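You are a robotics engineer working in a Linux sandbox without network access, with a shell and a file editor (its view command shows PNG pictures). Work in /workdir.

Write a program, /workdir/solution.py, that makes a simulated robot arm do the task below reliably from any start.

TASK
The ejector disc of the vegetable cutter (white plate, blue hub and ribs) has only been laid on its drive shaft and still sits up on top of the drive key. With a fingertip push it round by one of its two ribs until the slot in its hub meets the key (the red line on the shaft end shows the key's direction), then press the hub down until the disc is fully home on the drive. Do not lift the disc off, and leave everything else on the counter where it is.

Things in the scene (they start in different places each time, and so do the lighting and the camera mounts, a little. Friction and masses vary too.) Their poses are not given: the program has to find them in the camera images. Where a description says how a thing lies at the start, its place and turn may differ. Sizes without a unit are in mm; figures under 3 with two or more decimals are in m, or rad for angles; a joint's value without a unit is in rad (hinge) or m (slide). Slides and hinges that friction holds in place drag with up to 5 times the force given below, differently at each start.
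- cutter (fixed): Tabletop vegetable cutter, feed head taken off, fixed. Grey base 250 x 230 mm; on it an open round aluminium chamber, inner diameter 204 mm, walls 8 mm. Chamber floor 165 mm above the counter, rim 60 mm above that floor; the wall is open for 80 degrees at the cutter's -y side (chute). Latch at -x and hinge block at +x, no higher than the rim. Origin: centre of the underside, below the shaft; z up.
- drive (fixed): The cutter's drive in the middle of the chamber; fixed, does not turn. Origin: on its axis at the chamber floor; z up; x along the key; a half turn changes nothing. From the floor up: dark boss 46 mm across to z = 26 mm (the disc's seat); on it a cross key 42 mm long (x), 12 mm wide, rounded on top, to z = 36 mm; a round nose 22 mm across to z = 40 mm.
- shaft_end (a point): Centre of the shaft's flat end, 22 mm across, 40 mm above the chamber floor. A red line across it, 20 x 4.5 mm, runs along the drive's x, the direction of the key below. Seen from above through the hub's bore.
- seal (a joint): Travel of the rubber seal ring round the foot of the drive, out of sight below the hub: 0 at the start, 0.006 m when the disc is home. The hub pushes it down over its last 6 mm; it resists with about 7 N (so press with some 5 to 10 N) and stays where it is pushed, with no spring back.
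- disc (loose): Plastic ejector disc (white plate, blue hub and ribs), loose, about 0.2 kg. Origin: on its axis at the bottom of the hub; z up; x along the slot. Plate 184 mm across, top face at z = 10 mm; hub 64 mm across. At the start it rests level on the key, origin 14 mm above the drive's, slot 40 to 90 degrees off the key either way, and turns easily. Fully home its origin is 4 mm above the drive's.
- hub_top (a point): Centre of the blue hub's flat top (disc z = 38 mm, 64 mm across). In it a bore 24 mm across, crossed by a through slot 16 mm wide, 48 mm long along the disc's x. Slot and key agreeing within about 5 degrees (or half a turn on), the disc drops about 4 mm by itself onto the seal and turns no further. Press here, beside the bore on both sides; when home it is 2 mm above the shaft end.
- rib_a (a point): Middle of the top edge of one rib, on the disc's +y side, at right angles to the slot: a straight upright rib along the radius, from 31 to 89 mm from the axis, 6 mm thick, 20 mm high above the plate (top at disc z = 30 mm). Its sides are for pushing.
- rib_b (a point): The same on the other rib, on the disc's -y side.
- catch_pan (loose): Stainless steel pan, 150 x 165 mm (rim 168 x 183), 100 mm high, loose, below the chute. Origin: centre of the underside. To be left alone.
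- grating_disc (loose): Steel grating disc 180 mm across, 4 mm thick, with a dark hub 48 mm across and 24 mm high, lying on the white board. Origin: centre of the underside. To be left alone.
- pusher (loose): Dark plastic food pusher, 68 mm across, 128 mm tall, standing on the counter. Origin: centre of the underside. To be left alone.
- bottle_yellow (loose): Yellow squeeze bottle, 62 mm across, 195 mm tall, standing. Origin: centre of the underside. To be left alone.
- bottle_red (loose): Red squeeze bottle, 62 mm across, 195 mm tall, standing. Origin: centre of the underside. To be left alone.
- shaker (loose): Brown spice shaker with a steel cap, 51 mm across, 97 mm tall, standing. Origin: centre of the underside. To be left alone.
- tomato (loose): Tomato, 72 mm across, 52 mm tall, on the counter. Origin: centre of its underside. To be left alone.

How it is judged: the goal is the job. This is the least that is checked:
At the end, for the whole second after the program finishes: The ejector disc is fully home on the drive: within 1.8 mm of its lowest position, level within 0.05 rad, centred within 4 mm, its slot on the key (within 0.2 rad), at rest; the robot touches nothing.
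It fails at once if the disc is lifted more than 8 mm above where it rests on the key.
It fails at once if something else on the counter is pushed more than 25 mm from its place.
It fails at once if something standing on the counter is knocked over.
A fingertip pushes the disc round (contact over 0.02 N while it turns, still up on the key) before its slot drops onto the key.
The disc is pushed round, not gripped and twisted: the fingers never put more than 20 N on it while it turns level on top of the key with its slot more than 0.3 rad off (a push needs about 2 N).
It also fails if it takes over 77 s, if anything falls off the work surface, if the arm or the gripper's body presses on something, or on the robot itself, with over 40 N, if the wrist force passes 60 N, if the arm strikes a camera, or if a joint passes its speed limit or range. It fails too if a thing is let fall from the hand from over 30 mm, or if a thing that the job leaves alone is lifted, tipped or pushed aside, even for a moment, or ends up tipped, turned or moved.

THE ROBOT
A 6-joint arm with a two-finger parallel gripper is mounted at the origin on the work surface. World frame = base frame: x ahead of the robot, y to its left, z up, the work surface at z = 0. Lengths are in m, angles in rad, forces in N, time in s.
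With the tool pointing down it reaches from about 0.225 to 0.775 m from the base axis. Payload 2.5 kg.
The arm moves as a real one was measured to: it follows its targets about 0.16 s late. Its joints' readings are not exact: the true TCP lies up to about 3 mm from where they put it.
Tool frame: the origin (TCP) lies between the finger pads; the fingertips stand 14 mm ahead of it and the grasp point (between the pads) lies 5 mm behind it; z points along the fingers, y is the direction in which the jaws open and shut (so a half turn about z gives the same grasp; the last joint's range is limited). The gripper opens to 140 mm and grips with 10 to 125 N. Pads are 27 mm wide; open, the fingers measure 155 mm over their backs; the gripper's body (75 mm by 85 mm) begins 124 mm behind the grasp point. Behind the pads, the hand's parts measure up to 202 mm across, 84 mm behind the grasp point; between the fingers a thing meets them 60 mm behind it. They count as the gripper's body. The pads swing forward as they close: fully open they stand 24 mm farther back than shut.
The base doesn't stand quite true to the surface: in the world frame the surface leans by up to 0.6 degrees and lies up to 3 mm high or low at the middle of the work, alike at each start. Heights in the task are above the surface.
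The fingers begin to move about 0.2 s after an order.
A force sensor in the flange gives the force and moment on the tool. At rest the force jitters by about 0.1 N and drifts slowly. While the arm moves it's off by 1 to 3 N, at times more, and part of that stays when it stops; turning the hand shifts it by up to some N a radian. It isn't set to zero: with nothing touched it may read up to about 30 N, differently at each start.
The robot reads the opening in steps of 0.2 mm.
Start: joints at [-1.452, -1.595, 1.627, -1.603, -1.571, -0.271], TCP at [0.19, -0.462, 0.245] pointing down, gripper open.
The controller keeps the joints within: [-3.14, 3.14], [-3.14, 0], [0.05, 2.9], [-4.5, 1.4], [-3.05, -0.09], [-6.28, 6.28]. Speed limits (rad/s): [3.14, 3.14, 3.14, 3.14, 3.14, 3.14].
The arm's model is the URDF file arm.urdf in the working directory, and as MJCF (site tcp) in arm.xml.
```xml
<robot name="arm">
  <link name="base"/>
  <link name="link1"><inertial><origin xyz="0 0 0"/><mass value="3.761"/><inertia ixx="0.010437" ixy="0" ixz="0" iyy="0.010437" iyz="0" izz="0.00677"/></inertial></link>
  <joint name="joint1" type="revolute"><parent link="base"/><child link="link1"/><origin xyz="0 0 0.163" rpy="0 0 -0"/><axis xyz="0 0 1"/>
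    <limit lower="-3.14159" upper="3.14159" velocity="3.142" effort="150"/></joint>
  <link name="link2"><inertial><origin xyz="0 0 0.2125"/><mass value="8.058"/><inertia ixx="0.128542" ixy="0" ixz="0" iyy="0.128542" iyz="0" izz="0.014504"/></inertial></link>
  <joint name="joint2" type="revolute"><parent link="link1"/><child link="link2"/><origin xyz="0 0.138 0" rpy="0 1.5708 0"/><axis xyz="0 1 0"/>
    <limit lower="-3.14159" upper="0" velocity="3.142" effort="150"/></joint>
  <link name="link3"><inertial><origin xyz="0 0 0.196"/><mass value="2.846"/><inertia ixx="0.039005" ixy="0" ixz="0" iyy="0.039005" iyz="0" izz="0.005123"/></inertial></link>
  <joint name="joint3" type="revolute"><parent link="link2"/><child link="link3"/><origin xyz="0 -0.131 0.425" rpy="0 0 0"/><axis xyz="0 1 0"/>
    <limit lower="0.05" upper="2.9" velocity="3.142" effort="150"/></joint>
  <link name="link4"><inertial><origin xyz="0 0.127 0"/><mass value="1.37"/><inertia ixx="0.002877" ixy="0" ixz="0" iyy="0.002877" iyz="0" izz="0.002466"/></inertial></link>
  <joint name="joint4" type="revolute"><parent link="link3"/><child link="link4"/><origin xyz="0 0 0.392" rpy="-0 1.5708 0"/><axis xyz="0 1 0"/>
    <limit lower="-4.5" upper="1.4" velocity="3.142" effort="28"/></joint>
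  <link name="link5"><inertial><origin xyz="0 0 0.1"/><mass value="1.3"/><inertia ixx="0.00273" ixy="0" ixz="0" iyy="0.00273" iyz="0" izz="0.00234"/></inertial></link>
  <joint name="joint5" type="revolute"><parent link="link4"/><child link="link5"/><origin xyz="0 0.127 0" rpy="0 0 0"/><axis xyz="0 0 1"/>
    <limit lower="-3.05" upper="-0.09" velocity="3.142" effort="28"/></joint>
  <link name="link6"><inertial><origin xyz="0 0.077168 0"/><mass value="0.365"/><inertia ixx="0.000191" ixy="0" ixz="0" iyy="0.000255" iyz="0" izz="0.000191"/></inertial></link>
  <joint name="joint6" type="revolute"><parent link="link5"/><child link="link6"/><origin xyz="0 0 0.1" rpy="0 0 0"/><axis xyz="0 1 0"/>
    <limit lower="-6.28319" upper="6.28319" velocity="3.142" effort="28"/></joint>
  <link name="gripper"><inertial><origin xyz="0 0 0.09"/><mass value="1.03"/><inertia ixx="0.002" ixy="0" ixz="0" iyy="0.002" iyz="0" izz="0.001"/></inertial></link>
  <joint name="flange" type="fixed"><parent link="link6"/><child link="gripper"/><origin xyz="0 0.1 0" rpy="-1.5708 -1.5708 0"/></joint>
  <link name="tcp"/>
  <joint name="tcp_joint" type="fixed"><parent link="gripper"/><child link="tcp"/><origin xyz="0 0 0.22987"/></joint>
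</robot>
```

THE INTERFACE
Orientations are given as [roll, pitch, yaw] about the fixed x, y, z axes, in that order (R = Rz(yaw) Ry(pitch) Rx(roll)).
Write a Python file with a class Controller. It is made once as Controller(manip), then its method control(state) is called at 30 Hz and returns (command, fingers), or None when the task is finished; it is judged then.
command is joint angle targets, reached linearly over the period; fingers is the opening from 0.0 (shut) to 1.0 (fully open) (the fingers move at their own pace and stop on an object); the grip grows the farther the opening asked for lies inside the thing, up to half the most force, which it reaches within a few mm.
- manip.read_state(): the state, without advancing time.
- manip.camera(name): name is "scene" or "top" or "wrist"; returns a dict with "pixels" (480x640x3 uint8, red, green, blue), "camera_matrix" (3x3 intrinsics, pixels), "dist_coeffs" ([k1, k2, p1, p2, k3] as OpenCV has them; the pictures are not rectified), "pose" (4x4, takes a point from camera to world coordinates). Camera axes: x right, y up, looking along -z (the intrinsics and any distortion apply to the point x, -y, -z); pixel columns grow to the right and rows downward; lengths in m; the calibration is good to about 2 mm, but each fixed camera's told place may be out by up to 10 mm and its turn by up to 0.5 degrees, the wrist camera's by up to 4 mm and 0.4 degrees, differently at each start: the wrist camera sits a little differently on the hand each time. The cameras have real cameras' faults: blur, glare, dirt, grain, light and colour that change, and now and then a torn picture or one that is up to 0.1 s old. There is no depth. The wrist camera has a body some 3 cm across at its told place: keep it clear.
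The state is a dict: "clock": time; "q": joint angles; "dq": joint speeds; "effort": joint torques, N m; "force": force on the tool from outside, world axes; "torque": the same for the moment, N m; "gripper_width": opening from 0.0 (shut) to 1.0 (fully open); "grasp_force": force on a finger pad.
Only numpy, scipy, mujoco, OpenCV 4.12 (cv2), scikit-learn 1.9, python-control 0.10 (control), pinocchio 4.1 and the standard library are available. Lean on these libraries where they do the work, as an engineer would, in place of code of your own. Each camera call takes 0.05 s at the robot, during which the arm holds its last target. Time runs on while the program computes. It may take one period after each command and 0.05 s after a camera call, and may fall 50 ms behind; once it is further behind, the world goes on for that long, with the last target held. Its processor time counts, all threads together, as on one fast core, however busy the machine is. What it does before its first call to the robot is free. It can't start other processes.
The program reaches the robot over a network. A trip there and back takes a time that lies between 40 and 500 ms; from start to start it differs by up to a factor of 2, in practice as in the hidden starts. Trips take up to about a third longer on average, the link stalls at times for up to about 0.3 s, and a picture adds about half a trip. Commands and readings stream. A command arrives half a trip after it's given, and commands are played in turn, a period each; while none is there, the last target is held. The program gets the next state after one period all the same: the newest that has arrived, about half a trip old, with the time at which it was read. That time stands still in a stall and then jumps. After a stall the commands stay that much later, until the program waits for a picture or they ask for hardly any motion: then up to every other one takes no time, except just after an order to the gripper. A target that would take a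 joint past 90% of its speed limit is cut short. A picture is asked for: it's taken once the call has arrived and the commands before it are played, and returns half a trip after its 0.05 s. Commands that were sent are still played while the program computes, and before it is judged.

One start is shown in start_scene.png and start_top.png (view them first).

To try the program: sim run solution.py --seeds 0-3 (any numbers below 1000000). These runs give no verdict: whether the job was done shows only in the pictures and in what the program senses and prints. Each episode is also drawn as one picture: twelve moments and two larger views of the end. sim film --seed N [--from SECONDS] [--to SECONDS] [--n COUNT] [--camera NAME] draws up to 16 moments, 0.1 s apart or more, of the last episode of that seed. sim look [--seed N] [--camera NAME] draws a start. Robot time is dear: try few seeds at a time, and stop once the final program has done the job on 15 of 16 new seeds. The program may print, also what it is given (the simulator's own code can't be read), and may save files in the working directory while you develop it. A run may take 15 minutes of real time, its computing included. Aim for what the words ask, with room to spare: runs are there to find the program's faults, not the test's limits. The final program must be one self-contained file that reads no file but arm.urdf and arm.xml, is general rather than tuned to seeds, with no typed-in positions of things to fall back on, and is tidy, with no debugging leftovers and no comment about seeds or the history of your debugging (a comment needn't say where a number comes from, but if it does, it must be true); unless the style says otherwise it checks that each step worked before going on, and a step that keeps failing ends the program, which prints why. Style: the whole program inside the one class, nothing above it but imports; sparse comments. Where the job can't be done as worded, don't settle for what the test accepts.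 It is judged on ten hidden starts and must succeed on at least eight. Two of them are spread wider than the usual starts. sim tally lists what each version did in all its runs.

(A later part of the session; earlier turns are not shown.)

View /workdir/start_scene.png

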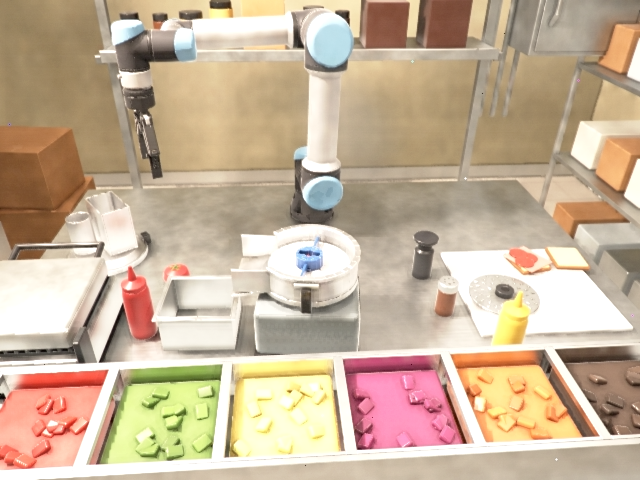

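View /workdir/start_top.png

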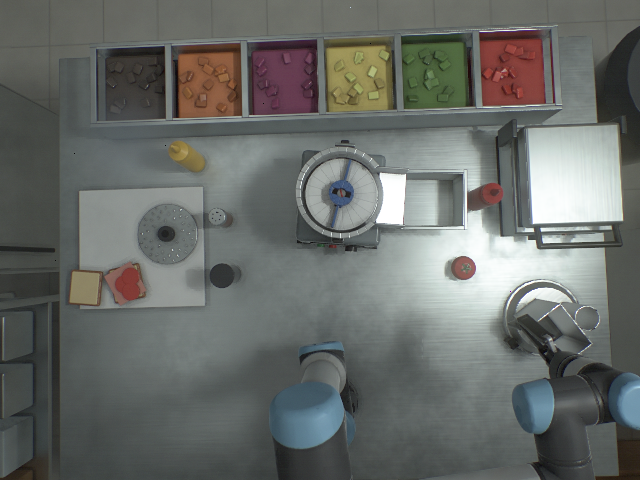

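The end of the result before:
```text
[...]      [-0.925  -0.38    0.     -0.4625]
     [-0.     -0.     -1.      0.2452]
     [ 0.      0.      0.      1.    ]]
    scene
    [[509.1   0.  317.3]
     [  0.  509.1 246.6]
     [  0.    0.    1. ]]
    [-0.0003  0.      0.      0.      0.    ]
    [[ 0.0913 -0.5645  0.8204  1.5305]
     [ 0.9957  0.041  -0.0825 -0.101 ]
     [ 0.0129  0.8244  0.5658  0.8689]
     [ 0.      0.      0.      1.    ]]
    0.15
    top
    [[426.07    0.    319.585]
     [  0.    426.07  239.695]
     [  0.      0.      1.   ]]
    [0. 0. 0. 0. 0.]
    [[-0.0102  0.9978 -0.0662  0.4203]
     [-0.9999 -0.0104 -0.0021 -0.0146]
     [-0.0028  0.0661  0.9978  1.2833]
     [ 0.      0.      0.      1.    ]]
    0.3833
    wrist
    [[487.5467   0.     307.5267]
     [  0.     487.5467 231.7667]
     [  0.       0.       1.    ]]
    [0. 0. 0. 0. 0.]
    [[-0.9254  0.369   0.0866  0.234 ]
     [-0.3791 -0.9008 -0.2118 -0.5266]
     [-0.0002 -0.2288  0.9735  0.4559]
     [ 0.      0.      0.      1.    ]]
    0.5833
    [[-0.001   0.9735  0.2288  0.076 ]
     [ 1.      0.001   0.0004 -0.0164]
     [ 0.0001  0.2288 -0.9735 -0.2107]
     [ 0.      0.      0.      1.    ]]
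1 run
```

```bash
cd /workdir; cat > dev/probe1.py <<'E'
import numpy as np, pickle, mujoco, cv2, time
from scipy.spatial.transform import Rotation as Rot
class Controller:
    def __init__(s, manip):
        s.m=manip
        s.M=mujoco.MjModel.from_xml_path('arm.xml'); s.D=mujoco.MjData(s.M)
        s.g=s.run(); s.f=1.0; s.shots=[]; s.log=[]
    def fk(s,q):
        s.D.qpos[:]=q; mujoco.mj_kinematics(s.M,s.D); mujoco.mj_comPos(s.M,s.D)
        T=np.eye(4);T[:3,:3]=s.D.site_xmat[0].reshape(3,3);T[:3,3]=s.D.site_xpos[0]
        return T
    def R(s,yaw): return Rot.from_euler('xyz',[np.pi,0,yaw]).as_matrix()
    def ik(s,p,yaw):
        q=s.q.copy(); J=np.zeros((6,6)); R=s.R(yaw)
        for i in range(20):
            T=s.fk(q); e=np.r_[p-T[:3,3],Rot.from_matrix(R@T[:3,:3].T).as_rotvec()]
            if np.abs(e).max()<1e-6: break
            mujoco.mj_jacSite(s.M,s.D,J[:3],J[3:],0); q+=np.linalg.solve(J,e)
        return q
    def move(s,p,yaw,T):
        p0,y0=s.p.copy(),s.yaw; n=int(T*30)
        for i in range(1,n+1):
            u=i/n; u=u**3*(10-15*u+6*u*u)
            s.p=p0+u*(np.array(p)-p0); s.yaw=y0+u*(yaw-y0); s.q=s.ik(s.p,s.yaw); yield
    def wait(s,T):
        for i in range(int(T*30)): yield
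    def shot(s,n):
        c=s.m.camera(n); st=s.m.read_state(); c['name']=n; c['q']=st['q']; c['T']=s.fk(st['q']); c['Tc']=s.fk(s.q); c['t']=st['clock']; s.shots.append(c); return c
    def run(s):
        s.q=s.st['q'].copy(); T=s.fk(s.q); s.p=T[:3,3].copy(); s.yaw=np.arctan2(T[1,0],T[0,0])
        s.shot('scene'); c=s.shot('top')
        hsv=cv2.cvtColor(cv2.GaussianBlur(c['pixels'],(3,3),0),cv2.COLOR_RGB2HSV)
        m=cv2.inRange(hsv,(103,110,40),(125,255,255)); m[320:]=0
        n,l,stt,cen=cv2.connectedComponentsWithStats(cv2.morphologyEx(m,cv2.MORPH_CLOSE,np.ones((5,5))))
        k=1+np.argmax(stt[1:,4]); u,v=cen[k]; K=c['camera_matrix']
        d=c['pose'][:3,:3]@np.array([(u-K[0,2])/K[0,0],-(v-K[1,2])/K[1,1],-1]); o=c['pose'][:3,3]
        h=o+d*(0.215-o[2])/d[2]; print(u,v,h)
        def over(yaw,z,off=(0,0)):
            p=h-s.R(yaw)@np.array([0.076+off[0],-0.016+off[1],0]); p[2]=z; return p
        yield from s.move(s.p+[0,0,0.08],s.yaw,0.8)
        yield from s.move(over(0,0.32),0,2.2)
        yield from s.move(over(0,0.26),0,0.8)
        yield from s.wait(0.6); s.shot('wrist'); s.shot('wrist')
        yield from s.move(over(0,0.26,(-0.076,0.016)),0,1.0)
        yield from s.wait(0.6); s.shot('wrist')
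        s.f=0.0
        yield from s.move(over(1.57,0.27),1.57,1.6)
        yield from s.wait(0.6); s.shot('wrist')
        yield from s.move(over(-1.57,0.27),-1.57,2.6)
        yield from s.wait(0.6); s.shot('wrist'); s.shot('scene')
        pickle.dump((s.shots,s.log),open('dev/p1_%d.pkl'%int(abs(h[0]*1e4)),'wb'))
    def control(s, st):
        s.st=st
        try: next(s.g)
        except StopIteration: return None
        s.log.append((st,s.q.copy(),s.f))
        return s.q,s.f
E
sim run dev/probe1.py --seeds 0-2; ls dev pics
```

```text
seed 0: stopped at 0.43 s: the program stopped with an error, or used up its computing time (0.43 s)
  peaks (forces smoothed over 0.04 s; joint_speed as a share of its limit): {'wrist_N': 0.01, 'joint_speed': 0.0}
  printed:
    Traceback (most recent call last):
      File "/workdir/dev/probe1.py", line 54, in control
        try: next(s.g)
             ~~~~^^^^^
      File "/workdir/dev/probe1.py", line 35, in run
        k=1+np.argmax(stt[1:,4]); u,v=cen[k]; K=c['camera_matrix']
            ~~~~~~~~~^^^^^^^^^^^
    ValueError: attempt to get argmax of an empty sequence
seed 1: ran (14.43 s, 0.06 s of it while the program computed)
  peaks (forces smoothed over 0.04 s; joint_speed as a share of its limit): {'wrist_N': 0.92, 'joint_speed': 0.77}
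  printed:
    302.8259493670886 218.04113924050634 [0.53776199 0.04800834 0.215     ]
seed 2: ran (14.44 s)
  peaks (forces smoothed over 0.04 s; joint_speed as a share of its limit): {'wrist_N': 0.82, 'joint_speed': 0.77}
  printed:
    342.1 248.87272727272727 [ 0.47083761 -0.06685209  0.215     ]
seed 1 drawn, picture: /workdir/pics/film_4_1.png
seed 2 drawn, picture: /workdir/pics/film_4_2.png
3 run
dev:
p1_4708.pkl
p1_5377.pkl
probe0.py
probe1.py

pics:
film_4_1.png
film_4_2.png
look_1.png
look_2.png
look_3.png
```

```bash
cd /workdir; cat > dev/v1.py <<'E'
import pickle,cv2,numpy as np,glob,sys
rows=[]
for f in sorted(glob.glob('dev/p1_*.pkl')):
    shots,log=pickle.load(open(f,'rb'))
    w=[c for c in shots if c['name']=='wrist']
    rows.append(np.hstack([w[i]['pixels'] for i in (0,2,3)]))
    for c in w: print(np.round((np.linalg.inv(c['T'])@c['pose'])[:3,3],4), np.round(c['T'][:3,3]-c['Tc'][:3,3],4))
cv2.imwrite('dev/o.png',np.vstack(rows)[...,::-1])
E
python3 dev/v1.py; sim look --seed 0 --camera top
```

View /workdir/dev/o.png

View /workdir/pics/film_4_1.png

```text
[ 0.076  -0.0164 -0.2107] [-0. -0. -0.]
[ 0.076  -0.0163 -0.2107] [ 0. -0.  0.]
[ 0.076  -0.0164 -0.2107] [-0. -0. -0.]
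[ 0.076  -0.0163 -0.2107] [-0.  0.  0.]
[ 0.076  -0.0163 -0.2107] [ 0.  0. -0.]
[ 0.076  -0.0164 -0.2107] [-0. -0. -0.]
[ 0.076  -0.0164 -0.2107] [-0. -0. -0.]
[ 0.076  -0.0164 -0.2107] [ 0. -0.  0.]
[ 0.0761 -0.0164 -0.2107] [-0. -0. -0.]
[ 0.076  -0.0163 -0.2107] [-0.  0. -0.]
picture: /workdir/pics/look_4.png
```

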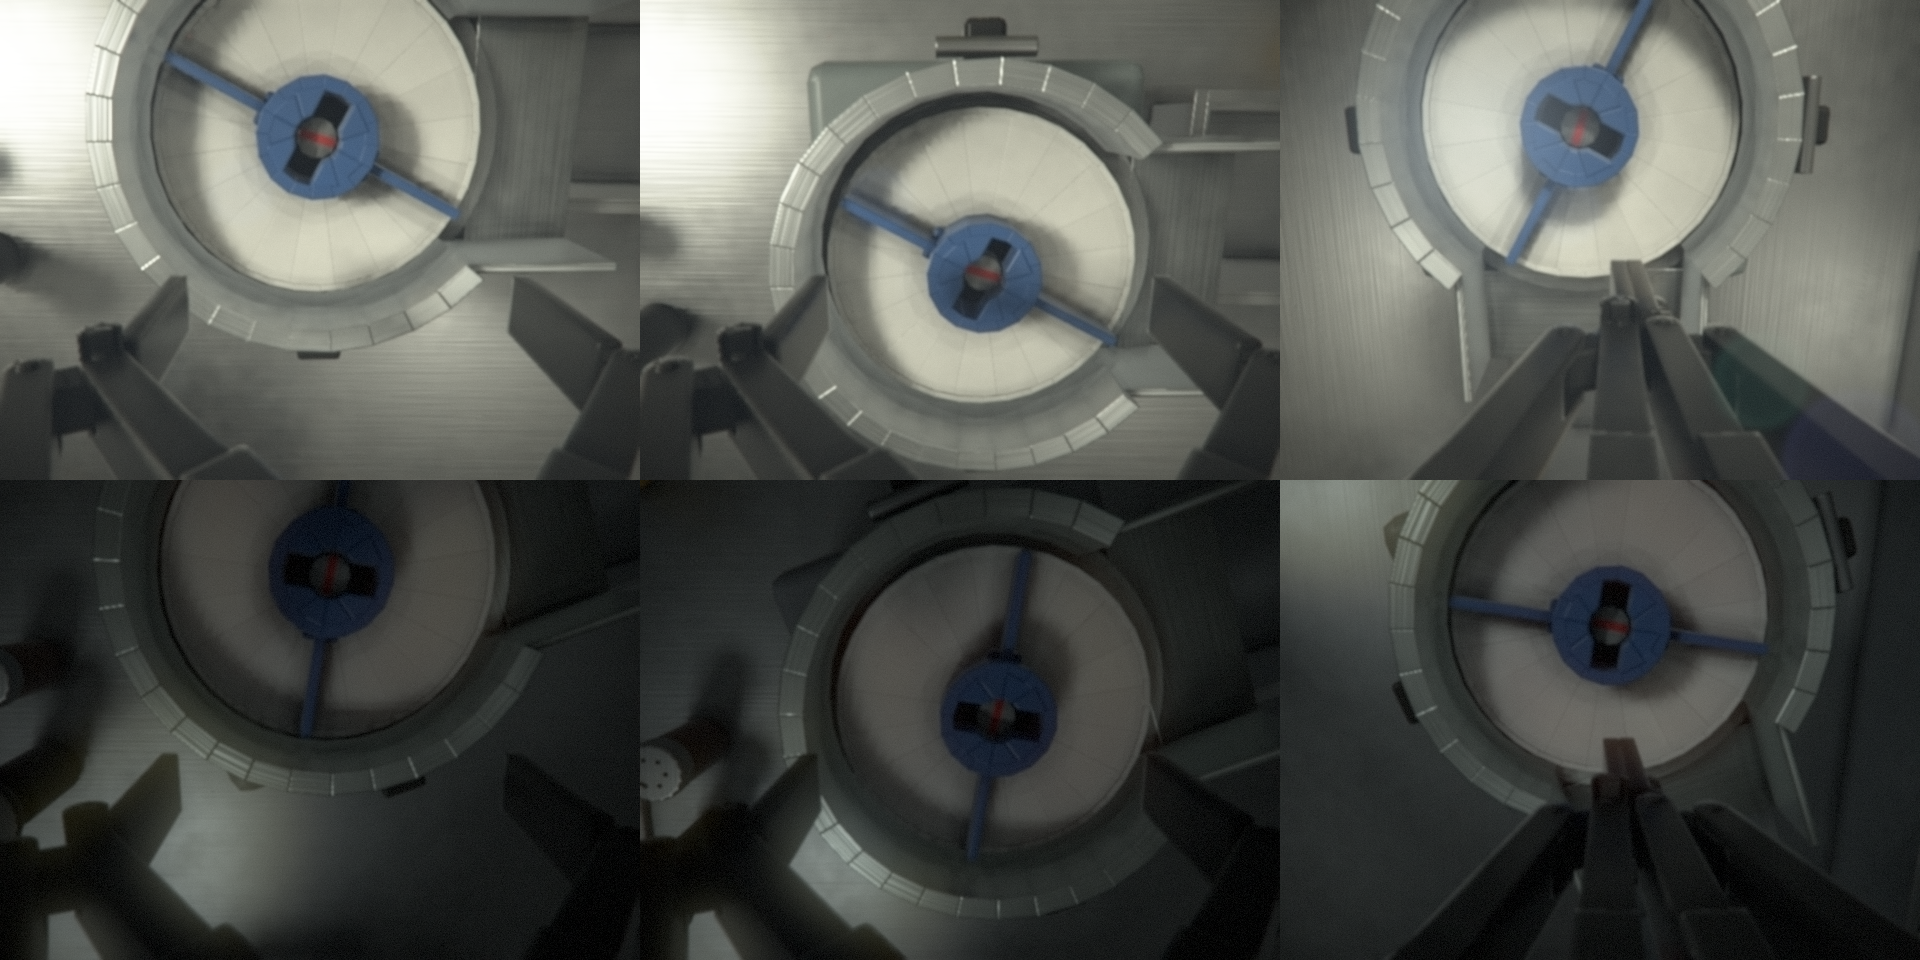

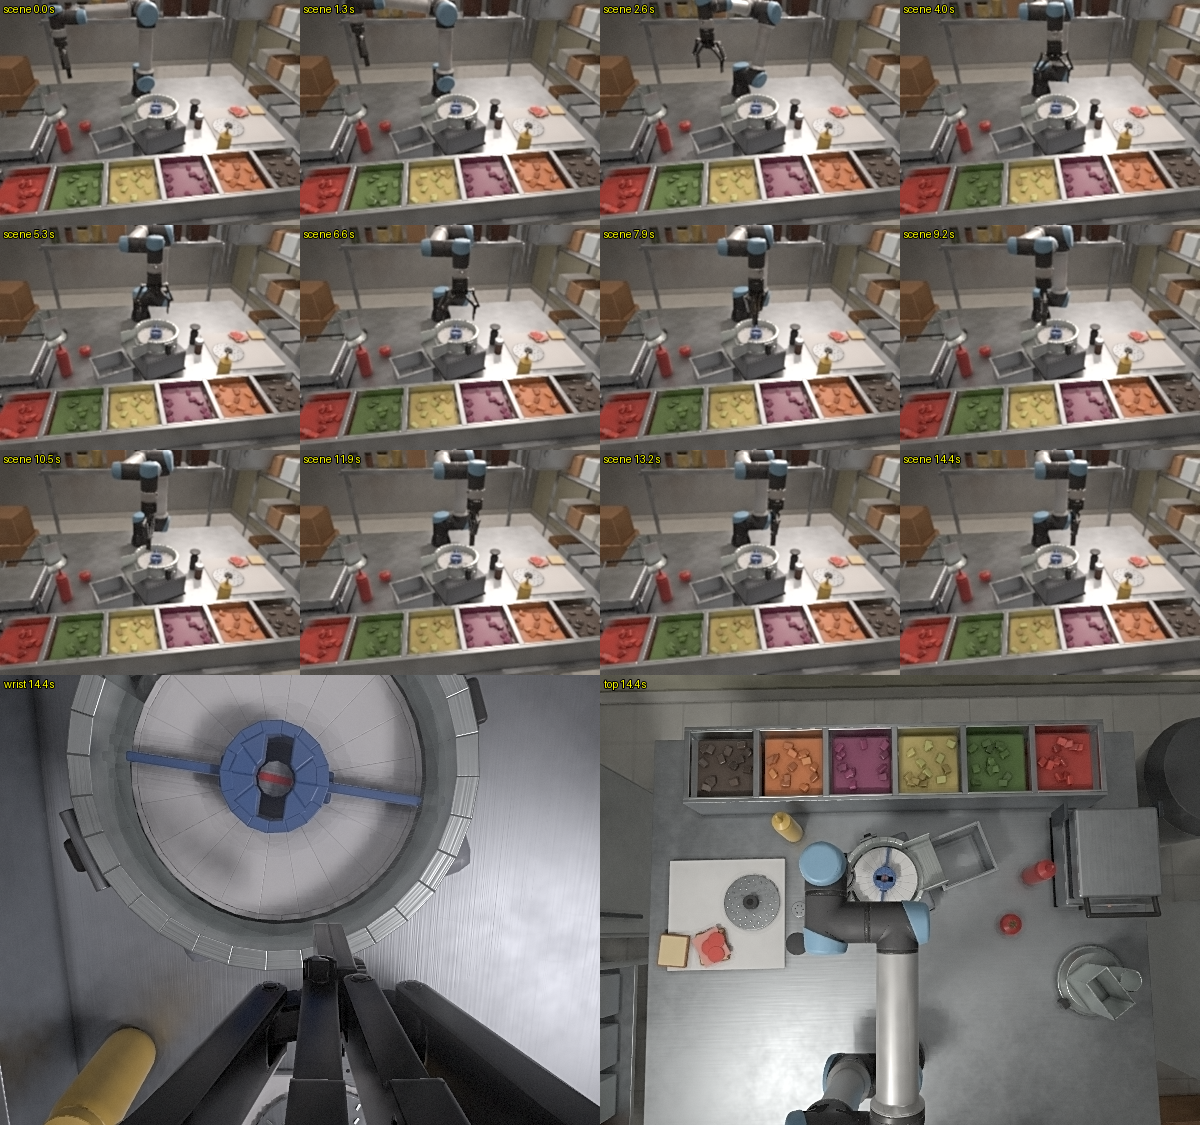

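```bash
cd /workdir; mkdir -p dev/top; for s in $(seq 0 23); do f=$(sim look --seed $s --camera top | awk '{print $2}'); cp $f dev/top/$s.png; done; python3 - <<'E'
import cv2,numpy as np
ims=[cv2.imread(f'/workdir/dev/top/{i}.png') for i in range(24)]
print(ims[0].shape)
c=[i[90:400,160:480] for i in ims]
cv2.imwrite('/workdir/dev/o.png',np.vstack([np.hstack(c[r*6:r*6+6]) for r in range(4)]))
E
```

View /workdir/dev/o.png

```text
(480, 640, 3)
```

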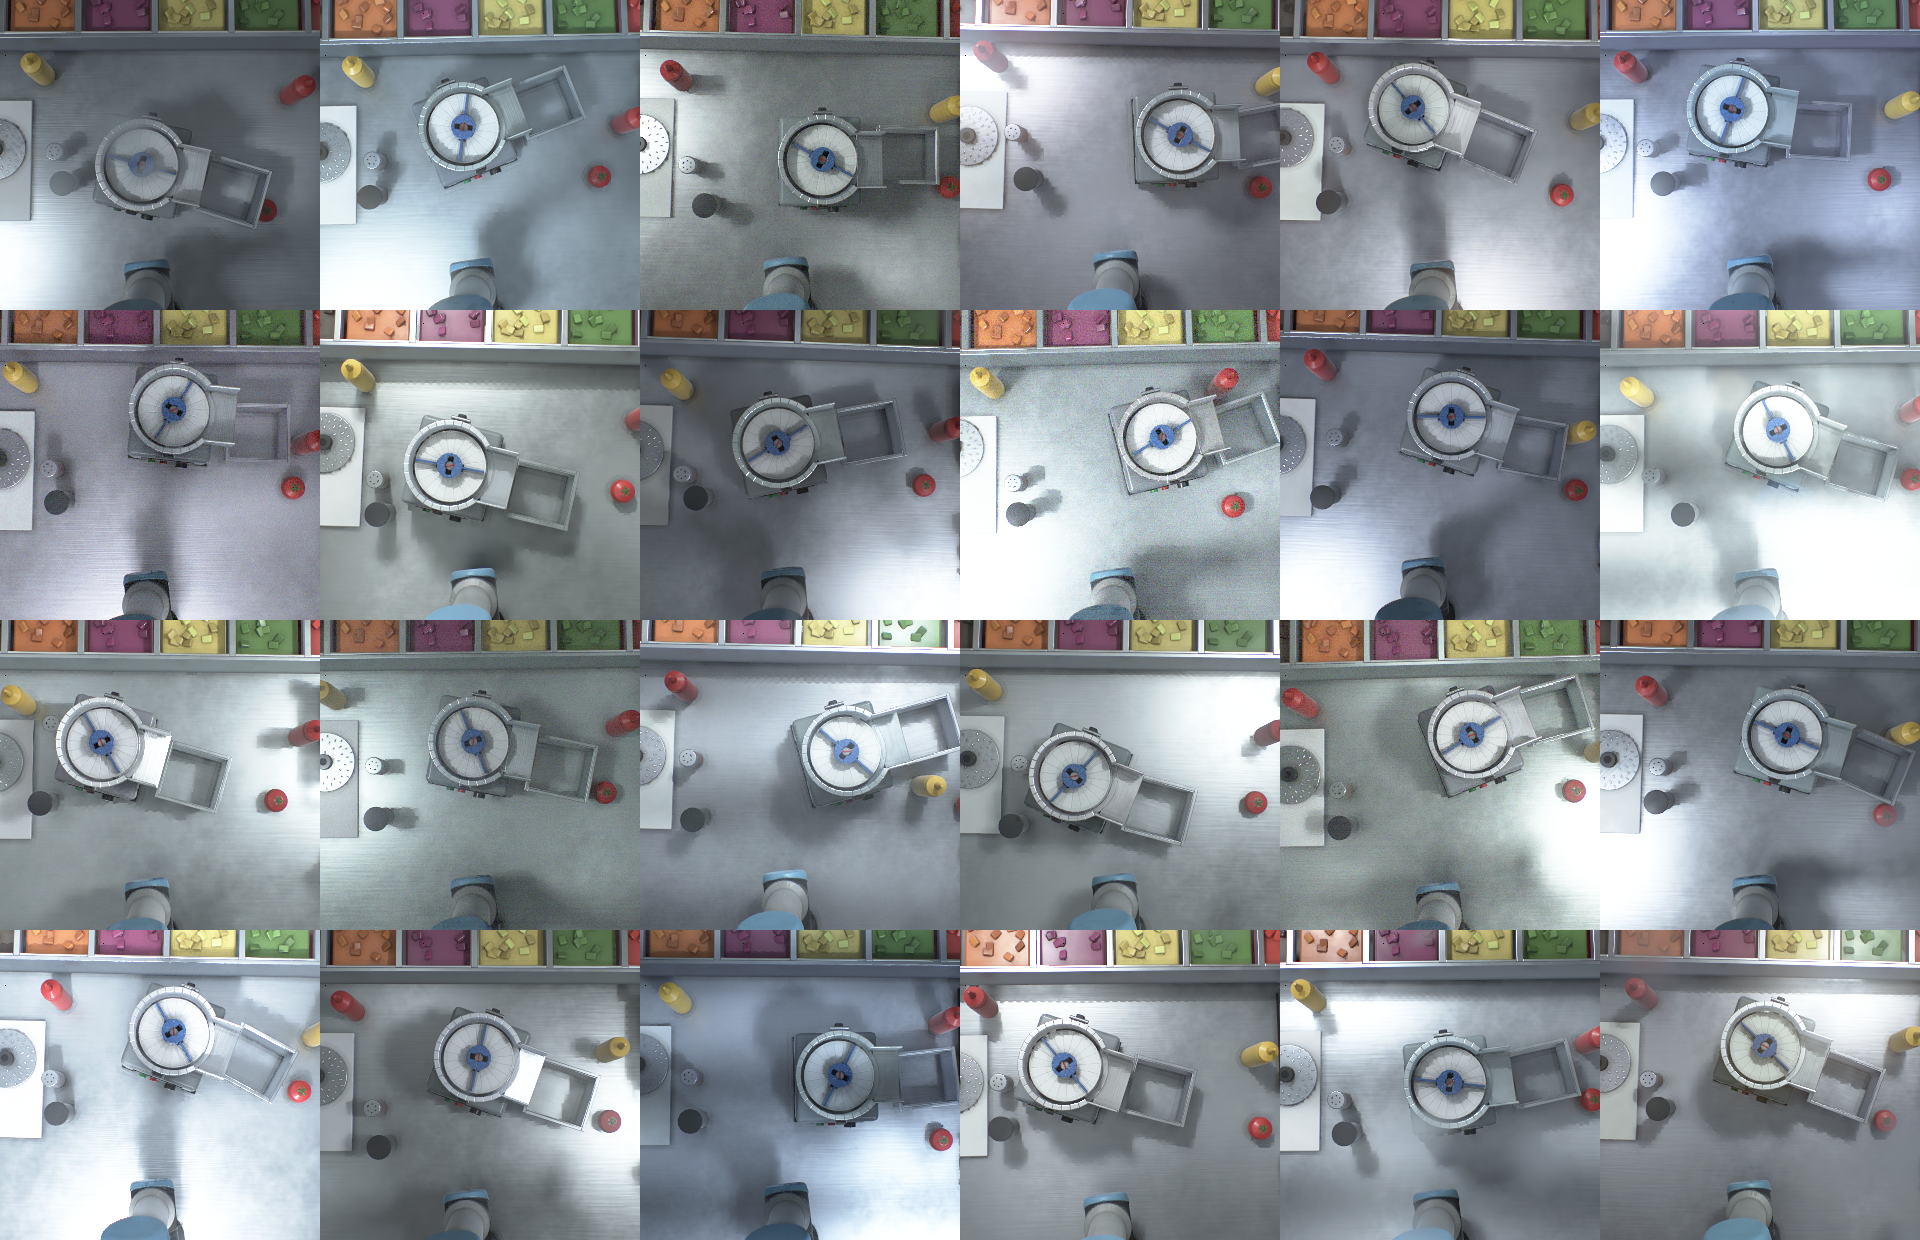

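```bash
cd /workdir; cat > dev/vis.py <<'E'
import numpy as np, cv2, time
from scipy.optimize import least_squares
from scipy.ndimage import map_coordinates, gaussian_filter1d
class V:
    HUB_TOP, RIB_TOP, SHAFT_TOP = 0.217, 0.209, 0.205
    @staticmethod
    def sample(shot, image, x, y, z):
        pose, K = shot["pose"], shot["camera_matrix"]
        k1, k2, p1, p2, k3 = shot["dist_coeffs"]
        c = (np.stack(np.broadcast_arrays(x, y, z), -1) - pose[:3, 3]) @ pose[:3, :3]
        a, b = -c[..., 0] / c[..., 2], c[..., 1] / c[..., 2]
        r = a * a + b * b
        s = 1 + r * (k1 + r * (k2 + r * k3))
        u = K[0, 0] * (a * s + 2 * p1 * a * b + p2 * (r + 2 * a * a)) + K[0, 2]
        v = K[1, 1] * (b * s + 2 * p2 * a * b + p1 * (r + 2 * b * b)) + K[1, 2]
        return cv2.remap(image, u.astype(np.float32), v.astype(np.float32), cv2.INTER_LINEAR, borderMode=cv2.BORDER_REPLICATE)
    @staticmethod
    def tints(shot, blur):
        r, g, b = cv2.split(cv2.GaussianBlur(shot["pixels"].astype(np.float32), (0, 0), blur))
        total = r + g + b + 30
        return (b - r) / total, (2*r - g - b) / total
    @staticmethod
    def outline(step, angle):
        n=int(0.075/step); t=np.arange(-n,n+1)*step
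        x,y=np.meshgrid(t,t,indexing='ij')
        a=np.abs(x*np.cos(angle)+y*np.sin(angle)); b=np.abs(-x*np.sin(angle)+y*np.cos(angle)); r=np.hypot(x,y)
        s=lambda d: np.clip(d/step+0.5,0,1)
        hub=s(0.032-r)*s(r-0.012)*(1-s(0.024-a)*s(0.008-b))
        rib=s(0.003-a)*s(r-0.031)
        return cv2.GaussianBlur(np.maximum(hub,rib).astype(np.float32),(0,0),0.7)
    def search(self, shot, blue, centre, half, step):
        xs=centre[0]+np.arange(-half[0],half[0],step); ys=centre[1]+np.arange(-half[1],half[1],step)
        plan=self.sample(shot,blue,xs[:,None],ys[None,:],self.HUB_TOP)
        best=(-1,)
        for ang in np.arange(0,np.pi,np.pi/18):
            t=self.outline(step,ang); m=cv2.matchTemplate(plan,t,cv2.TM_CCOEFF_NORMED)
            _,sc,_,(j,i)=cv2.minMaxLoc(m); n=len(t)//2
            if sc>best[0]: best=(sc,np.array([xs[i+n],ys[j+n]]),ang,m)
        return best
if __name__=='__main__':
    import pickle,glob
    cv2.setNumThreads(1)
    v=V(); shots,_=pickle.load(open('dev/p1_4708.pkl','rb')); top=dict(shots[1])
    for i in range(24):
        top['pixels']=cv2.imread(f'dev/top/{i}.png')[...,::-1]
        t=time.process_time(); b,_=v.tints(top,0.7); sc,c,a,m=v.search(top,b,(0.5,0),(0.4,0.6),0.004); t=time.process_time()-t
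        _,_,_,(j,k)=cv2.minMaxLoc(m); m2=m.copy(); m2[max(k-12,0):k+12,max(j-12,0):j+12]=0
        print(i,round(sc,2),c.round(3),round(a,2),round(m2.max(),2),round(t,3))
    for f in glob.glob('dev/p1*.pkl'):
        shots,_=pickle.load(open(f,'rb'))
        for s in shots:
            b,_=v.tints(s,0.7 if s['name']!='wrist' else 1.5); print(s['name'],v.search(s,b,(0.5,0),(0.4,0.6),0.004)[:3])
E
python3 dev/vis.py
```

```text
0 0.88 [0.456 0.04 ] 2.97 0.48 0.054
1 0.92 [0.552 0.036] 1.4 0.34 0.042
2 0.91 [ 0.472 -0.068] 2.62 0.33 0.049
3 0.91 [ 0.536 -0.164] 2.62 0.47 0.06
4 0.94 [0.604 0.064] 2.27 0.44 0.062
5 0.95 [0.6   0.064] 1.22 0.75 0.059
6 0.93 [ 0.628 -0.044] 1.05 0.33 0.092
7 0.94 [0.48  0.072] 2.97 0.45 0.074
8 0.93 [0.536 0.048] 0.52 0.41 0.042
9 1.0 [0.204 0.52 ] 0.0 0.79 0.04
10 0.96 [ 0.608 -0.036] 0.0 0.42 0.042
11 0.93 [ 0.572 -0.052] 2.09 0.52 0.042
12 0.95 [0.564 0.144] 2.09 0.43 0.036
13 0.92 [0.568 0.012] 1.92 0.46 0.036
14 0.96 [ 0.544 -0.128] 2.44 0.38 0.037
15 0.93 [0.476 0.108] 0.87 0.4 0.037
16 0.89 [ 0.588 -0.088] 0.52 0.44 0.04
17 0.92 [ 0.588 -0.076] 2.79 0.43 0.045
18 0.92 [ 0.62 -0.04] 2.09 0.42 0.041
19 0.96 [ 0.552 -0.004] 1.4 0.42 0.036
20 0.91 [ 0.508 -0.112] 1.05 0.44 0.034
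21 0.95 [0.532 0.136] 2.27 0.42 0.055
22 0.91 [ 0.488 -0.032] 2.97 0.41 0.043
23 0.8 [ 0.584 -0.02 ] 2.44 0.49 0.041
scene (0.7726818919181824, array([0.58 , 0.028]), np.float64(1.3962634015954636))
top (0.9406025409698486, array([0.54 , 0.048]), np.float64(1.3962634015954636))
wrist (0.9150176048278809, array([0.548, 0.036]), np.float64(1.3962634015954636))
wrist (0.9170701503753662, array([0.548, 0.036]), np.float64(1.3962634015954636))
wrist (0.9002019166946411, array([0.552, 0.04 ]), np.float64(1.3962634015954636))
wrist (0.9190303683280945, array([0.548, 0.032]), np.float64(1.3962634015954636))
wrist (0.9106030464172363, array([0.552, 0.04 ]), np.float64(1.3962634015954636))
scene (0.7717543840408325, array([0.58 , 0.028]), np.float64(1.3962634015954636))
scene (0.6629087924957275, array([ 0.492, -0.064]), np.float64(2.6179938779914944))
top (0.920171320438385, array([ 0.468, -0.068]), np.float64(2.6179938779914944))
wrist (0.937682569026947, array([ 0.46 , -0.072]), np.float64(2.6179938779914944))
wrist (0.9376326203346252, array([ 0.46 , -0.072]), np.float64(2.6179938779914944))
wrist (0.9095697402954102, array([ 0.464, -0.072]), np.float64(2.6179938779914944))
wrist (0.8904396891593933, array([ 0.464, -0.072]), np.float64(2.6179938779914944))
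wrist (0.9036728739738464, array([ 0.46 , -0.064]), np.float64(2.6179938779914944))
scene (0.6662648916244507, array([ 0.492, -0.064]), np.float64(2.6179938779914944))
```

```bash
cd /workdir; cat > solution.py <<'E'
import collections

import cv2
import mujoco
import numpy as np
from scipy.ndimage import gaussian_filter1d
from scipy.optimize import least_squares
from scipy.spatial.transform import Rotation
from scipy.special import ndtr


class Controller:
    """Pushes the ejector disc round by a rib until it drops on the key, then presses it home."""

    class Failed(Exception):
        pass

    View = collections.namedtuple("View", "centre radius rib key yaw")

    DT = 1 / 30
    HUB_TOP, RIB_TOP, SHAFT_TOP, PLATE_TOP = 0.217, 0.209, 0.205, 0.189
    TIP = 0.014
    LOOK_Z, TRAVEL_Z = 0.26, 0.32
    PUSH_RADIUS = 0.068
    PUSH_OFFSET = 0.0075 + 0.003
    PRESS_OPENING = 0.030 / 0.140

    def __init__(self, manip):
        cv2.setNumThreads(1)
        self.manip = manip
        self.model = mujoco.MjModel.from_xml_path("arm.xml")
        self.data = mujoco.MjData(self.model)
        self.templates = [(a, self.disc_template(a, 0.004)) for a in np.arange(18) * np.pi / 18]
        self.forces = collections.deque(maxlen=8)
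        self.fingers = 1.0
        self.keys = []
        self.steps = self.job()

    def control(self, state):
        self.state = state
        self.forces.append(np.array(state["force"]))
        try:
            next(self.steps)
        except StopIteration:
            return None
        return self.q.copy(), self.fingers

    def job(self):
        self.q = np.array(self.state["q"])
        self.pos, rot = self.forward(self.q)
        self.yaw = np.arctan2(rot[1, 0], rot[0, 0])
        view = yield from self.survey()
        turn = self.wrap(self.key() - view.rib - np.pi / 2)
        print("turn", np.degrees(turn))
        yield from self.probe(self.wrap(self.key()), 5, 0.008)
        view = yield from self.push(view.rib, turn)
        yield from self.probe(self.wrap(self.key()), 38, 0.002)
        yield from self.move([*self.pos[:2], self.LOOK_Z])
        yield from self.look_from(self.yaw)

    def probe(self, yaw, limit, above):
        self.fingers = self.PRESS_OPENING
        yield from self.move([*self.pos[:2], self.LOOK_Z])
        yield from self.move([*self.hub, self.HUB_TOP + self.TIP + 0.015], yaw)
        yield from self.move([*self.hub, self.HUB_TOP + self.TIP + above])
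        yield from self.settle()
        zero = np.mean(self.forces, 0)
        while (self.state["force"] - zero)[2] < limit and self.pos[2] > 0.212:
            yield from self.step(self.pos - [0, 0, (0.0015 if (self.state["force"] - zero)[2] < 20 else 0.0007) * self.DT], self.yaw)
        yield from self.wait(0.5)
        for _ in range(50):
            yield from self.step(self.pos + [0, 0, 0.002 * self.DT], self.yaw)
        yield from self.move([*self.pos[:2], self.LOOK_Z])

    def survey(self):
        self.hub = self.find_from_afar()
        self.camera_bias = np.zeros(2)
        shot = self.manip.camera("wrist")
        self.camera_place = self.turned(-self.yaw) @ (shot["pose"][:2, 3] - self.pos[:2])
        self.fingers = 0.0
        yield from self.move([*self.pos[:2], self.TRAVEL_Z])
        yield from self.move([*self.viewpoint(-np.pi / 2)[:2], self.TRAVEL_Z], -np.pi / 2)
        views = []
        for yaw in (-np.pi / 2, 0, np.pi / 2):
            view = yield from self.look_from(yaw)
            if view:
                views.append(view)
                self.hub = np.mean([v.centre for v in views], 0)
        rows = np.vstack([np.hstack([np.eye(2), self.turned(v.yaw)]) for v in views])
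        fit = np.linalg.lstsq(rows, np.concatenate([v.centre for v in views]), rcond=None)
        self.hub, self.camera_bias = fit[0][:2], fit[0][2:]
        print("hub", fit[:2])
        return views[-1]._replace(rib=self.mean_axis([v.rib for v in views]))

    def push(self, rib, turn):
        sense = np.sign(turn)
        rib += self.wrap(np.pi - rib - turn / 2) - (np.pi - rib - turn / 2) + np.pi * 0
        rib = np.pi + self.wrap(rib + turn / 2) - turn / 2
        z = self.PLATE_TOP + self.TIP + 0.009

        def pose(angle):
            xy = self.hub + self.turned(angle) @ [self.PUSH_RADIUS, -sense * self.PUSH_OFFSET]
            return np.array([*xy, z]), angle - np.pi

        def sweep(a, b, speed):
            n = int(abs(b - a) / speed / self.DT * 1.5) + 5
            for u in np.arange(1, n + 1) / n:
                yield from self.step(*pose(a + (b - a) * u * u * (3 - 2 * u)))

        self.fingers = 0.0
        at = rib - sense * 0.2
        pos, yaw = pose(at)
        yield from self.move([*pos[:2], self.LOOK_Z], yaw)
        yield from self.move(pos)
        for short in (0.3, 0.14, 0.07, 0.0, -0.035):
            goal = rib + turn - sense * short
            yield from sweep(at, goal, 0.4)
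            at = goal
            yield from self.settle()
            view = self.look()
            print("short", short, view and np.degrees(sense * self.wrap(at - view.rib)))
        yield from sweep(at, at - sense * 0.1, 0.4)
        return view

    # Motion

    @staticmethod
    def wrap(angle):
        """The equivalent of an angle, modulo a half turn, that lies nearest zero."""
        return (angle + np.pi / 2) % np.pi - np.pi / 2

    @staticmethod
    def turned(angle):
        return np.array([[np.cos(angle), -np.sin(angle)], [np.sin(angle), np.cos(angle)]])

    def mean_axis(self, angles):
        rough = np.angle(np.exp(2j * np.array(angles)).sum()) / 2
        return rough + np.median(self.wrap(np.array(angles) - rough))

    def key(self):
        return self.mean_axis(self.keys)

    def forward(self, q):
        self.data.qpos[:] = q
        mujoco.mj_kinematics(self.model, self.data)
        site = self.data.site("tcp")
        return site.xpos.copy(), site.xmat.reshape(3, 3).copy()

    def step(self, pos, yaw):
        goal = Rotation.from_euler("xyz", [np.pi, 0, yaw]).as_matrix()
        q, jac = self.q.copy(), np.zeros((6, 6))
        for _ in range(10):
            p, rot = self.forward(q)
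            error = np.r_[pos - p, Rotation.from_matrix(goal @ rot.T).as_rotvec()]
            if np.abs(error).max() < 1e-6:
                break
            mujoco.mj_comPos(self.model, self.data)
            mujoco.mj_jacSite(self.model, self.data, jac[:3], jac[3:], self.model.site("tcp").id)
            q += np.linalg.solve(jac, error)
        else:
            raise self.Failed("the pose wanted is out of reach")
        self.q, self.pos, self.yaw = q, np.array(pos), yaw
        yield

    def move(self, pos, yaw=None):
        start, start_yaw = self.pos, self.yaw
        way, spin = np.array(pos) - start, 0.0 if yaw is None else yaw - start_yaw
        length = np.linalg.norm(way)
        seconds = max(length / 0.3, 2.5 * np.sqrt(length), abs(spin) / 1.2, np.sqrt(abs(spin)))
        n = int(seconds / self.DT) + 1
        for u in np.arange(1, n + 1) / n:
            u = u * u * (3 - 2 * u)
            yield from self.step(start + u * way, start_yaw + u * spin)

    def wait(self, seconds):
        for _ in range(round(seconds / self.DT)):
            yield

    def settle(self):
        for _ in range(45):
            yield
            if np.abs(self.state["q"] - self.q).max() < 0.001:
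                break
        yield from self.wait(0.2)

    # Vision

    def viewpoint(self, yaw):
        return np.array([*(self.hub - self.turned(yaw) @ self.camera_place), self.LOOK_Z])

    def look_from(self, yaw):
        yield from self.move(self.viewpoint(yaw), yaw)
        yield from self.settle()
        return self.look()

    @staticmethod
    def sample(shot, image, xy, z):
        """The image's values at a grid of world points."""
        pose, K = shot["pose"], shot["camera_matrix"]
        k1, k2, p1, p2, k3 = shot["dist_coeffs"]
        c = (np.dstack([xy, np.full(xy.shape[:2], z)]) - pose[:3, 3]) @ pose[:3, :3]
        a, b = -c[..., 0] / c[..., 2], c[..., 1] / c[..., 2]
        r = a * a + b * b
        s = 1 + r * (k1 + r * (k2 + r * k3))
        u = K[0, 0] * (a * s + 2 * p1 * a * b + p2 * (r + 2 * a * a)) + K[0, 2]
        v = K[1, 1] * (b * s + 2 * p2 * a * b + p1 * (r + 2 * b * b)) + K[1, 2]
        return cv2.remap(image, u.astype(np.float32), v.astype(np.float32), cv2.INTER_LINEAR)

    @staticmethod
    def grid(xs, ys):
        return np.dstack(np.meshgrid(xs, ys, indexing="ij"))

    @staticmethod
    def tints(shot, blur):
        """Blueness and redness, largely independent of brightness."""
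        r, g, b = cv2.split(cv2.GaussianBlur(shot["pixels"].astype(np.float32), (0, 0), blur))
        total = r + g + b + 30
        return (b - r) / total, (r - g) / total

    def disc_template(self, rib, step):
        ticks = np.arange(-18, 19) * step
        along, across = np.abs(self.grid(ticks, ticks) @ self.turned(rib)).transpose(2, 0, 1)
        radius = np.hypot(along, across)

        def below(value, limit):
            return ndtr((limit - value) / (0.7 * step))

        slot = below(across, 0.024) * below(along, 0.008)
        hub = below(radius, 0.032) * below(0.012, radius) * (1 - slot)
        ribs = (below(across, 0.003) - below(across, -0.003)) * below(0.031, radius)
        return np.maximum(hub, ribs).astype(np.float32)

    def match_disc(self, shot, blue, low, high):
        """Score, centre and rib direction of the best match to hub and ribs in a plan view."""
        xy = self.grid(np.arange(low[0], high[0], 0.004), np.arange(low[1], high[1], 0.004))
        plan = self.sample(shot, blue, xy, self.HUB_TOP)
        # A faint chequer keeps featureless areas from scoring.
        plan += 0.008 * (np.indices(plan.shape).sum(0) % 2).astype(np.float32)
        matches = []
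        for rib, template in self.templates:
            _, score, _, (j, i) = cv2.minMaxLoc(cv2.matchTemplate(plan, template, cv2.TM_CCOEFF_NORMED))
            matches.append((score, xy[i + len(template) // 2, j + len(template) // 2], rib))
        return max(matches, key=lambda match: match[0])

    def find_from_afar(self):
        for name in ("top", "top", "scene", "top", "scene"):
            shot = self.manip.camera(name)
            score, centre, _ = self.match_disc(shot, self.tints(shot, 0.7)[0], (0.15, -0.6), (0.87, 0.6))
            print(name, score, centre)
            if score > 0.6:
                return centre
        raise self.Failed("the disc is not to be seen in the fixed cameras")

    def fit_hub(self, shot, blue, centre, rib):
        angles = np.linspace(0, 2 * np.pi, 96, endpoint=False)
        angles = angles[np.abs(self.wrap(angles - rib)) > 0.4]
        rays = np.c_[np.cos(angles), np.sin(angles)]
        radii = np.arange(0.024, 0.041, 0.0002)
        profiles = self.sample(shot, blue, centre + rays[:, None] * radii[:, None], self.HUB_TOP)
        edges = rays * radii[gaussian_filter1d(profiles, 4, order=1).argmin(1)][:, None] * 1000
        fit = least_squares(lambda p: np.linalg.norm(edges - p[:2], axis=1) - p[2], [0, 0, 32],
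                            loss="soft_l1", f_scale=0.3)
        return centre + fit.x[:2] / 1000, fit.x[2] / 1000, np.mean(np.abs(fit.fun) < 1)

    def fit_ribs(self, shot, blue, centre, rib):
        along = np.arange(0.040, 0.085, 0.002)
        along, across = np.r_[-along, along], np.arange(-0.016, 0.016, 0.0002)
        profiles = self.sample(shot, blue, centre + self.grid(along, across) @ self.turned(rib).T, self.RIB_TOP)
        ridge = gaussian_filter1d(profiles, 8) - gaussian_filter1d(profiles, 30)
        seen = ridge.max(1) > 0.45 * np.percentile(ridge.max(1), 85)
        along, middle = along[seen] * 1000, across[ridge.argmax(1)][seen] * 1000
        fit = least_squares(lambda p: p[0] * along + p[1] - middle, [0, 0], loss="soft_l1", f_scale=0.2)
        on_line = along[np.abs(fit.fun) < 0.8]
        return rib + np.arctan(fit.x[0]), min(np.sum(on_line > 0), np.sum(on_line < 0))

    def fit_key(self, shot, red, centre):
        ticks = np.arange(-10.5, 10.6, 0.5)
        xy = self.grid(ticks, ticks)
        inside = np.linalg.norm(xy, axis=2) < 10.5
        values = self.sample(shot, red, centre + xy / 1000, self.SHAFT_TOP)[inside].astype(float)
        xy = xy[inside]
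        backdrop = np.linalg.qr(np.c_[np.ones(len(xy)), xy, (xy ** 2).sum(1)])[0]
        values -= backdrop @ (backdrop.T @ values)
        values /= np.linalg.norm(values) + 1e-9

        def misfit(p):
            across = xy @ [-np.sin(p[0]), np.cos(p[0])] - p[1]
            line = ndtr(2.25 - across) - ndtr(-2.25 - across)
            line -= backdrop @ (backdrop.T @ line)
            return line / (np.linalg.norm(line) + 1e-9) - values

        start = min(([a, 0.0] for a, _ in self.templates), key=lambda p: np.linalg.norm(misfit(p)))
        fit = least_squares(misfit, start, max_nfev=15)
        return fit.x[0], 1 - fit.cost

    def look(self):
        shot = self.manip.camera("wrist")
        blue, red = self.tints(shot, 1.0)
        score, centre, rib = self.match_disc(shot, blue, self.hub - 0.14, self.hub + 0.14)
        for _ in range(2):
            centre, radius, roundness = self.fit_hub(shot, blue, centre, rib)
            rib, rib_points = self.fit_ribs(shot, blue, centre, rib)
        key, key_score = self.fit_key(shot, red, centre)
        print("look %.2f c %.1f %.1f R %.2f round %.2f rib %.1f (%d) key %.1f (%.2f)" % (score, *(centre * 1000), radius * 1000, roundness, np.degrees(self.wrap(rib)), rib_points, np.degrees(self.wrap(key)), key_score))
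        if score < 0.6 or roundness < 0.6 or rib_points < 4:
            return None
        if key_score > 0.6:
            self.keys.append(key)
        return self.View(centre, radius, rib, key, self.yaw)
E
sed -i '/rib += self.wrap(np.pi/d' solution.py
cat > dev/off.py <<'E'
import sys,pickle,glob,time,cv2,numpy as np
sys.path.insert(0,'.')
from solution import Controller
class M:
    def camera(s,n): return s.c
m=M(); c=Controller(m); c.yaw=0
for f in glob.glob('dev/p1*.pkl'):
    shots,_=pickle.load(open(f,'rb')); m.c=shots[1]; c.hub=c.find_from_afar()
    for s in shots:
        if s['name']=='wrist':
            m.c=s; t=time.process_time(); c.look(); print('   ',round(time.process_time()-t,3))
top=dict(shots[1])
for i in range(24):
    top['pixels']=cv2.imread(f'dev/top/{i}.png')[...,::-1]; m.c=top; c.find_from_afar()
E
python3 dev/off.py
```

```text
top 0.9468123316764832 [0.542 0.048]
look 0.91 c 549.3 36.6 R 31.02 round 1.00 rib -8.5 (3) key -11.8 (0.98)
    0.077
look 0.91 c 549.3 36.6 R 31.02 round 1.00 rib -8.5 (3) key -12.0 (0.97)
    0.066
look 0.90 c 549.8 37.3 R 31.11 round 1.00 rib -8.4 (23) key -12.6 (0.95)
    0.061
look 0.92 c 550.1 32.6 R 31.08 round 1.00 rib -8.6 (23) key -12.1 (0.97)
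    0.065
look 0.90 c 553.3 37.6 R 31.09 round 1.00 rib -8.6 (23) key -12.6 (0.98)
    0.065
top 0.933925211429596 [ 0.47  -0.068]
look 0.90 c 460.1 -71.8 R 30.97 round 1.00 rib 61.7 (23) key 73.1 (0.95)
    0.083
look 0.90 c 460.1 -71.8 R 30.98 round 1.00 rib 61.7 (23) key 73.2 (0.95)
    0.083
look 0.91 c 461.0 -70.6 R 30.91 round 1.00 rib 61.8 (23) key 73.5 (0.95)
    0.078
look 0.90 c 465.8 -72.6 R 30.98 round 1.00 rib 61.7 (17) key 73.2 (0.90)
    0.081
look 0.90 c 461.1 -65.5 R 30.77 round 1.00 rib 61.6 (15) key 73.0 (0.96)
    0.081
top 0.8541696071624756 [0.458 0.04 ]
top 0.9179608821868896 [0.554 0.036]
top 0.9237845540046692 [ 0.47  -0.068]
top 0.8816514015197754 [ 0.534 -0.164]
top 0.9315484166145325 [0.602 0.064]
top 0.9389294385910034 [0.598 0.064]
top 0.935224711894989 [ 0.626 -0.044]
top 0.9456228613853455 [0.478 0.072]
top 0.9249193072319031 [0.538 0.048]
top 0.9215913414955139 [ 0.554 -0.116]
top 0.9410737156867981 [ 0.606 -0.036]
top 0.9225504994392395 [ 0.574 -0.052]
top 0.9506446123123169 [0.562 0.144]
top 0.9022296667098999 [0.57  0.012]
top 0.9438049793243408 [ 0.542 -0.128]
top 0.911359429359436 [0.478 0.108]
top 0.8872609734535217 [ 0.586 -0.088]
top 0.9286009669303894 [ 0.586 -0.076]
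top 0.9271277189254761 [ 0.622 -0.04 ]
top 0.9352060556411743 [ 0.554 -0.004]
top 0.8896393775939941 [ 0.506 -0.112]
top 0.9583060145378113 [0.53  0.136]
top 0.8911828994750977 [ 0.486 -0.032]
top 0.7853378653526306 [ 0.586 -0.02 ]
```

```bash
cd /workdir; python3 - <<'E'
s=open('solution.py').read()
s=s.replace('''least_squares(lambda p: p[0] * along + p[1] - middle, [0, 0], loss="soft_l1", f_scale=0.2)
        on_line = along[np.abs(fit.fun) < 0.8]
        return rib + np.arctan(fit.x[0]), min(np.sum(on_line > 0), np.sum(on_line < 0))''','''least_squares(lambda p: np.r_[p[0] * along + p[1] - middle, 4 * p[1]], [0, 0],
                            loss="soft_l1", f_scale=0.2)
        return rib + np.arctan(fit.x[0]), np.sum(np.abs(fit.fun) < 0.8)''').replace('rib_points < 4','rib_points < 12')
open('solution.py','w').write(s)
E
cat > dev/tail.py <<'E'

import pickle as _pk
_Base = Controller
class _Spy:
    def __init__(s, m): s.m=m; s.shots=[]
    def read_state(s): return s.m.read_state()
    def camera(s, n):
        c=s.m.camera(n); d=dict(c); d['name']=n; d['t']=s.m.read_state()['clock']; s.shots.append(d); return c
class Controller(_Base):
    def __init__(s, m):
        s._spy=_Spy(m); s._log=[]; _Base.__init__(s, s._spy)
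    def control(s, st):
        r=None
        try:
            r=_Base.control(s, st)
            s._log.append(np.r_[st['clock'], s.pos, s.yaw, s.forward(st['q'])[0], st['force'], st['torque'], st['gripper_width']])
        finally:
            if r is None:
                name='dev/log_%d.pkl'%int(abs(s._log[0][8])*1e4)
                _pk.dump((s._spy.shots, np.array(s._log)), open(name,'wb')); print(name)
        return r
E
cat > dev/go.sh <<'E'
cd /workdir; cat solution.py dev/tail.py > dev/logged.py; sim run dev/logged.py --seeds $1
E
bash dev/go.sh 0; python3 -c "import matplotlib; print('mpl')"
```

```text
seed 0: ran (57.14 s, 0.29 s of it while the program computed)
  peaks (forces smoothed over 0.04 s; joint_speed as a share of its limit): {'wrist_N': 43.47, 'joint_speed': 0.64}
  printed:
    top 0.8560091257095337 [0.454 0.036]
    look 0.88 c 448.2 35.5 R 31.04 round 1.00 rib 74.0 (34) key -89.6 (0.98)
    look 0.88 c 447.6 30.2 R 31.26 round 1.00 rib 74.0 (47) key 89.2 (0.98)
    look 0.89 c 452.2 29.0 R 31.33 round 1.00 rib 74.0 (36) key -90.0 (0.95)
    hub (array([ 0.45034209,  0.03222531, -0.00306536, -0.00204116]), array([2.0194524e-07]))
    turn -74.00838920341437
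    look 0.90 c 447.8 30.6 R 31.44 round 1.00 rib 18.3 (26) key 90.0 (0.98)
    short 0.3 1.0586122631973556
    look 0.86 c 448.1 30.4 R 30.81 round 1.00 rib 5.2 (33) key -89.8 (0.99)
    short 0.14 -2.8516545263491815
    look 0.86 c 448.0 30.7 R 30.82 round 1.00 rib 4.8 (26) key -89.8 (0.98)
    short 0.07 0.7366362253858966
    look 0.90 c 447.9 31.5 R 30.79 round 1.00 rib 1.2 (26) key -89.7 (0.98)
    short 0.0 1.2236314183594321
    look 0.90 c 447.8 31.6 R 30.80 round 1.00 rib -0.7 (26) key -89.4 (0.98)
    short -0.035 1.2600659287600833
    look 0.90 c 448.7 36.5 R 29.87 round 0.99 rib -0.8 (47) key -89.4 (0.98)
    dev/log_30038.pkl
seed 0 drawn, picture: /workdir/pics/film_5_0.png
1 run
mpl
```

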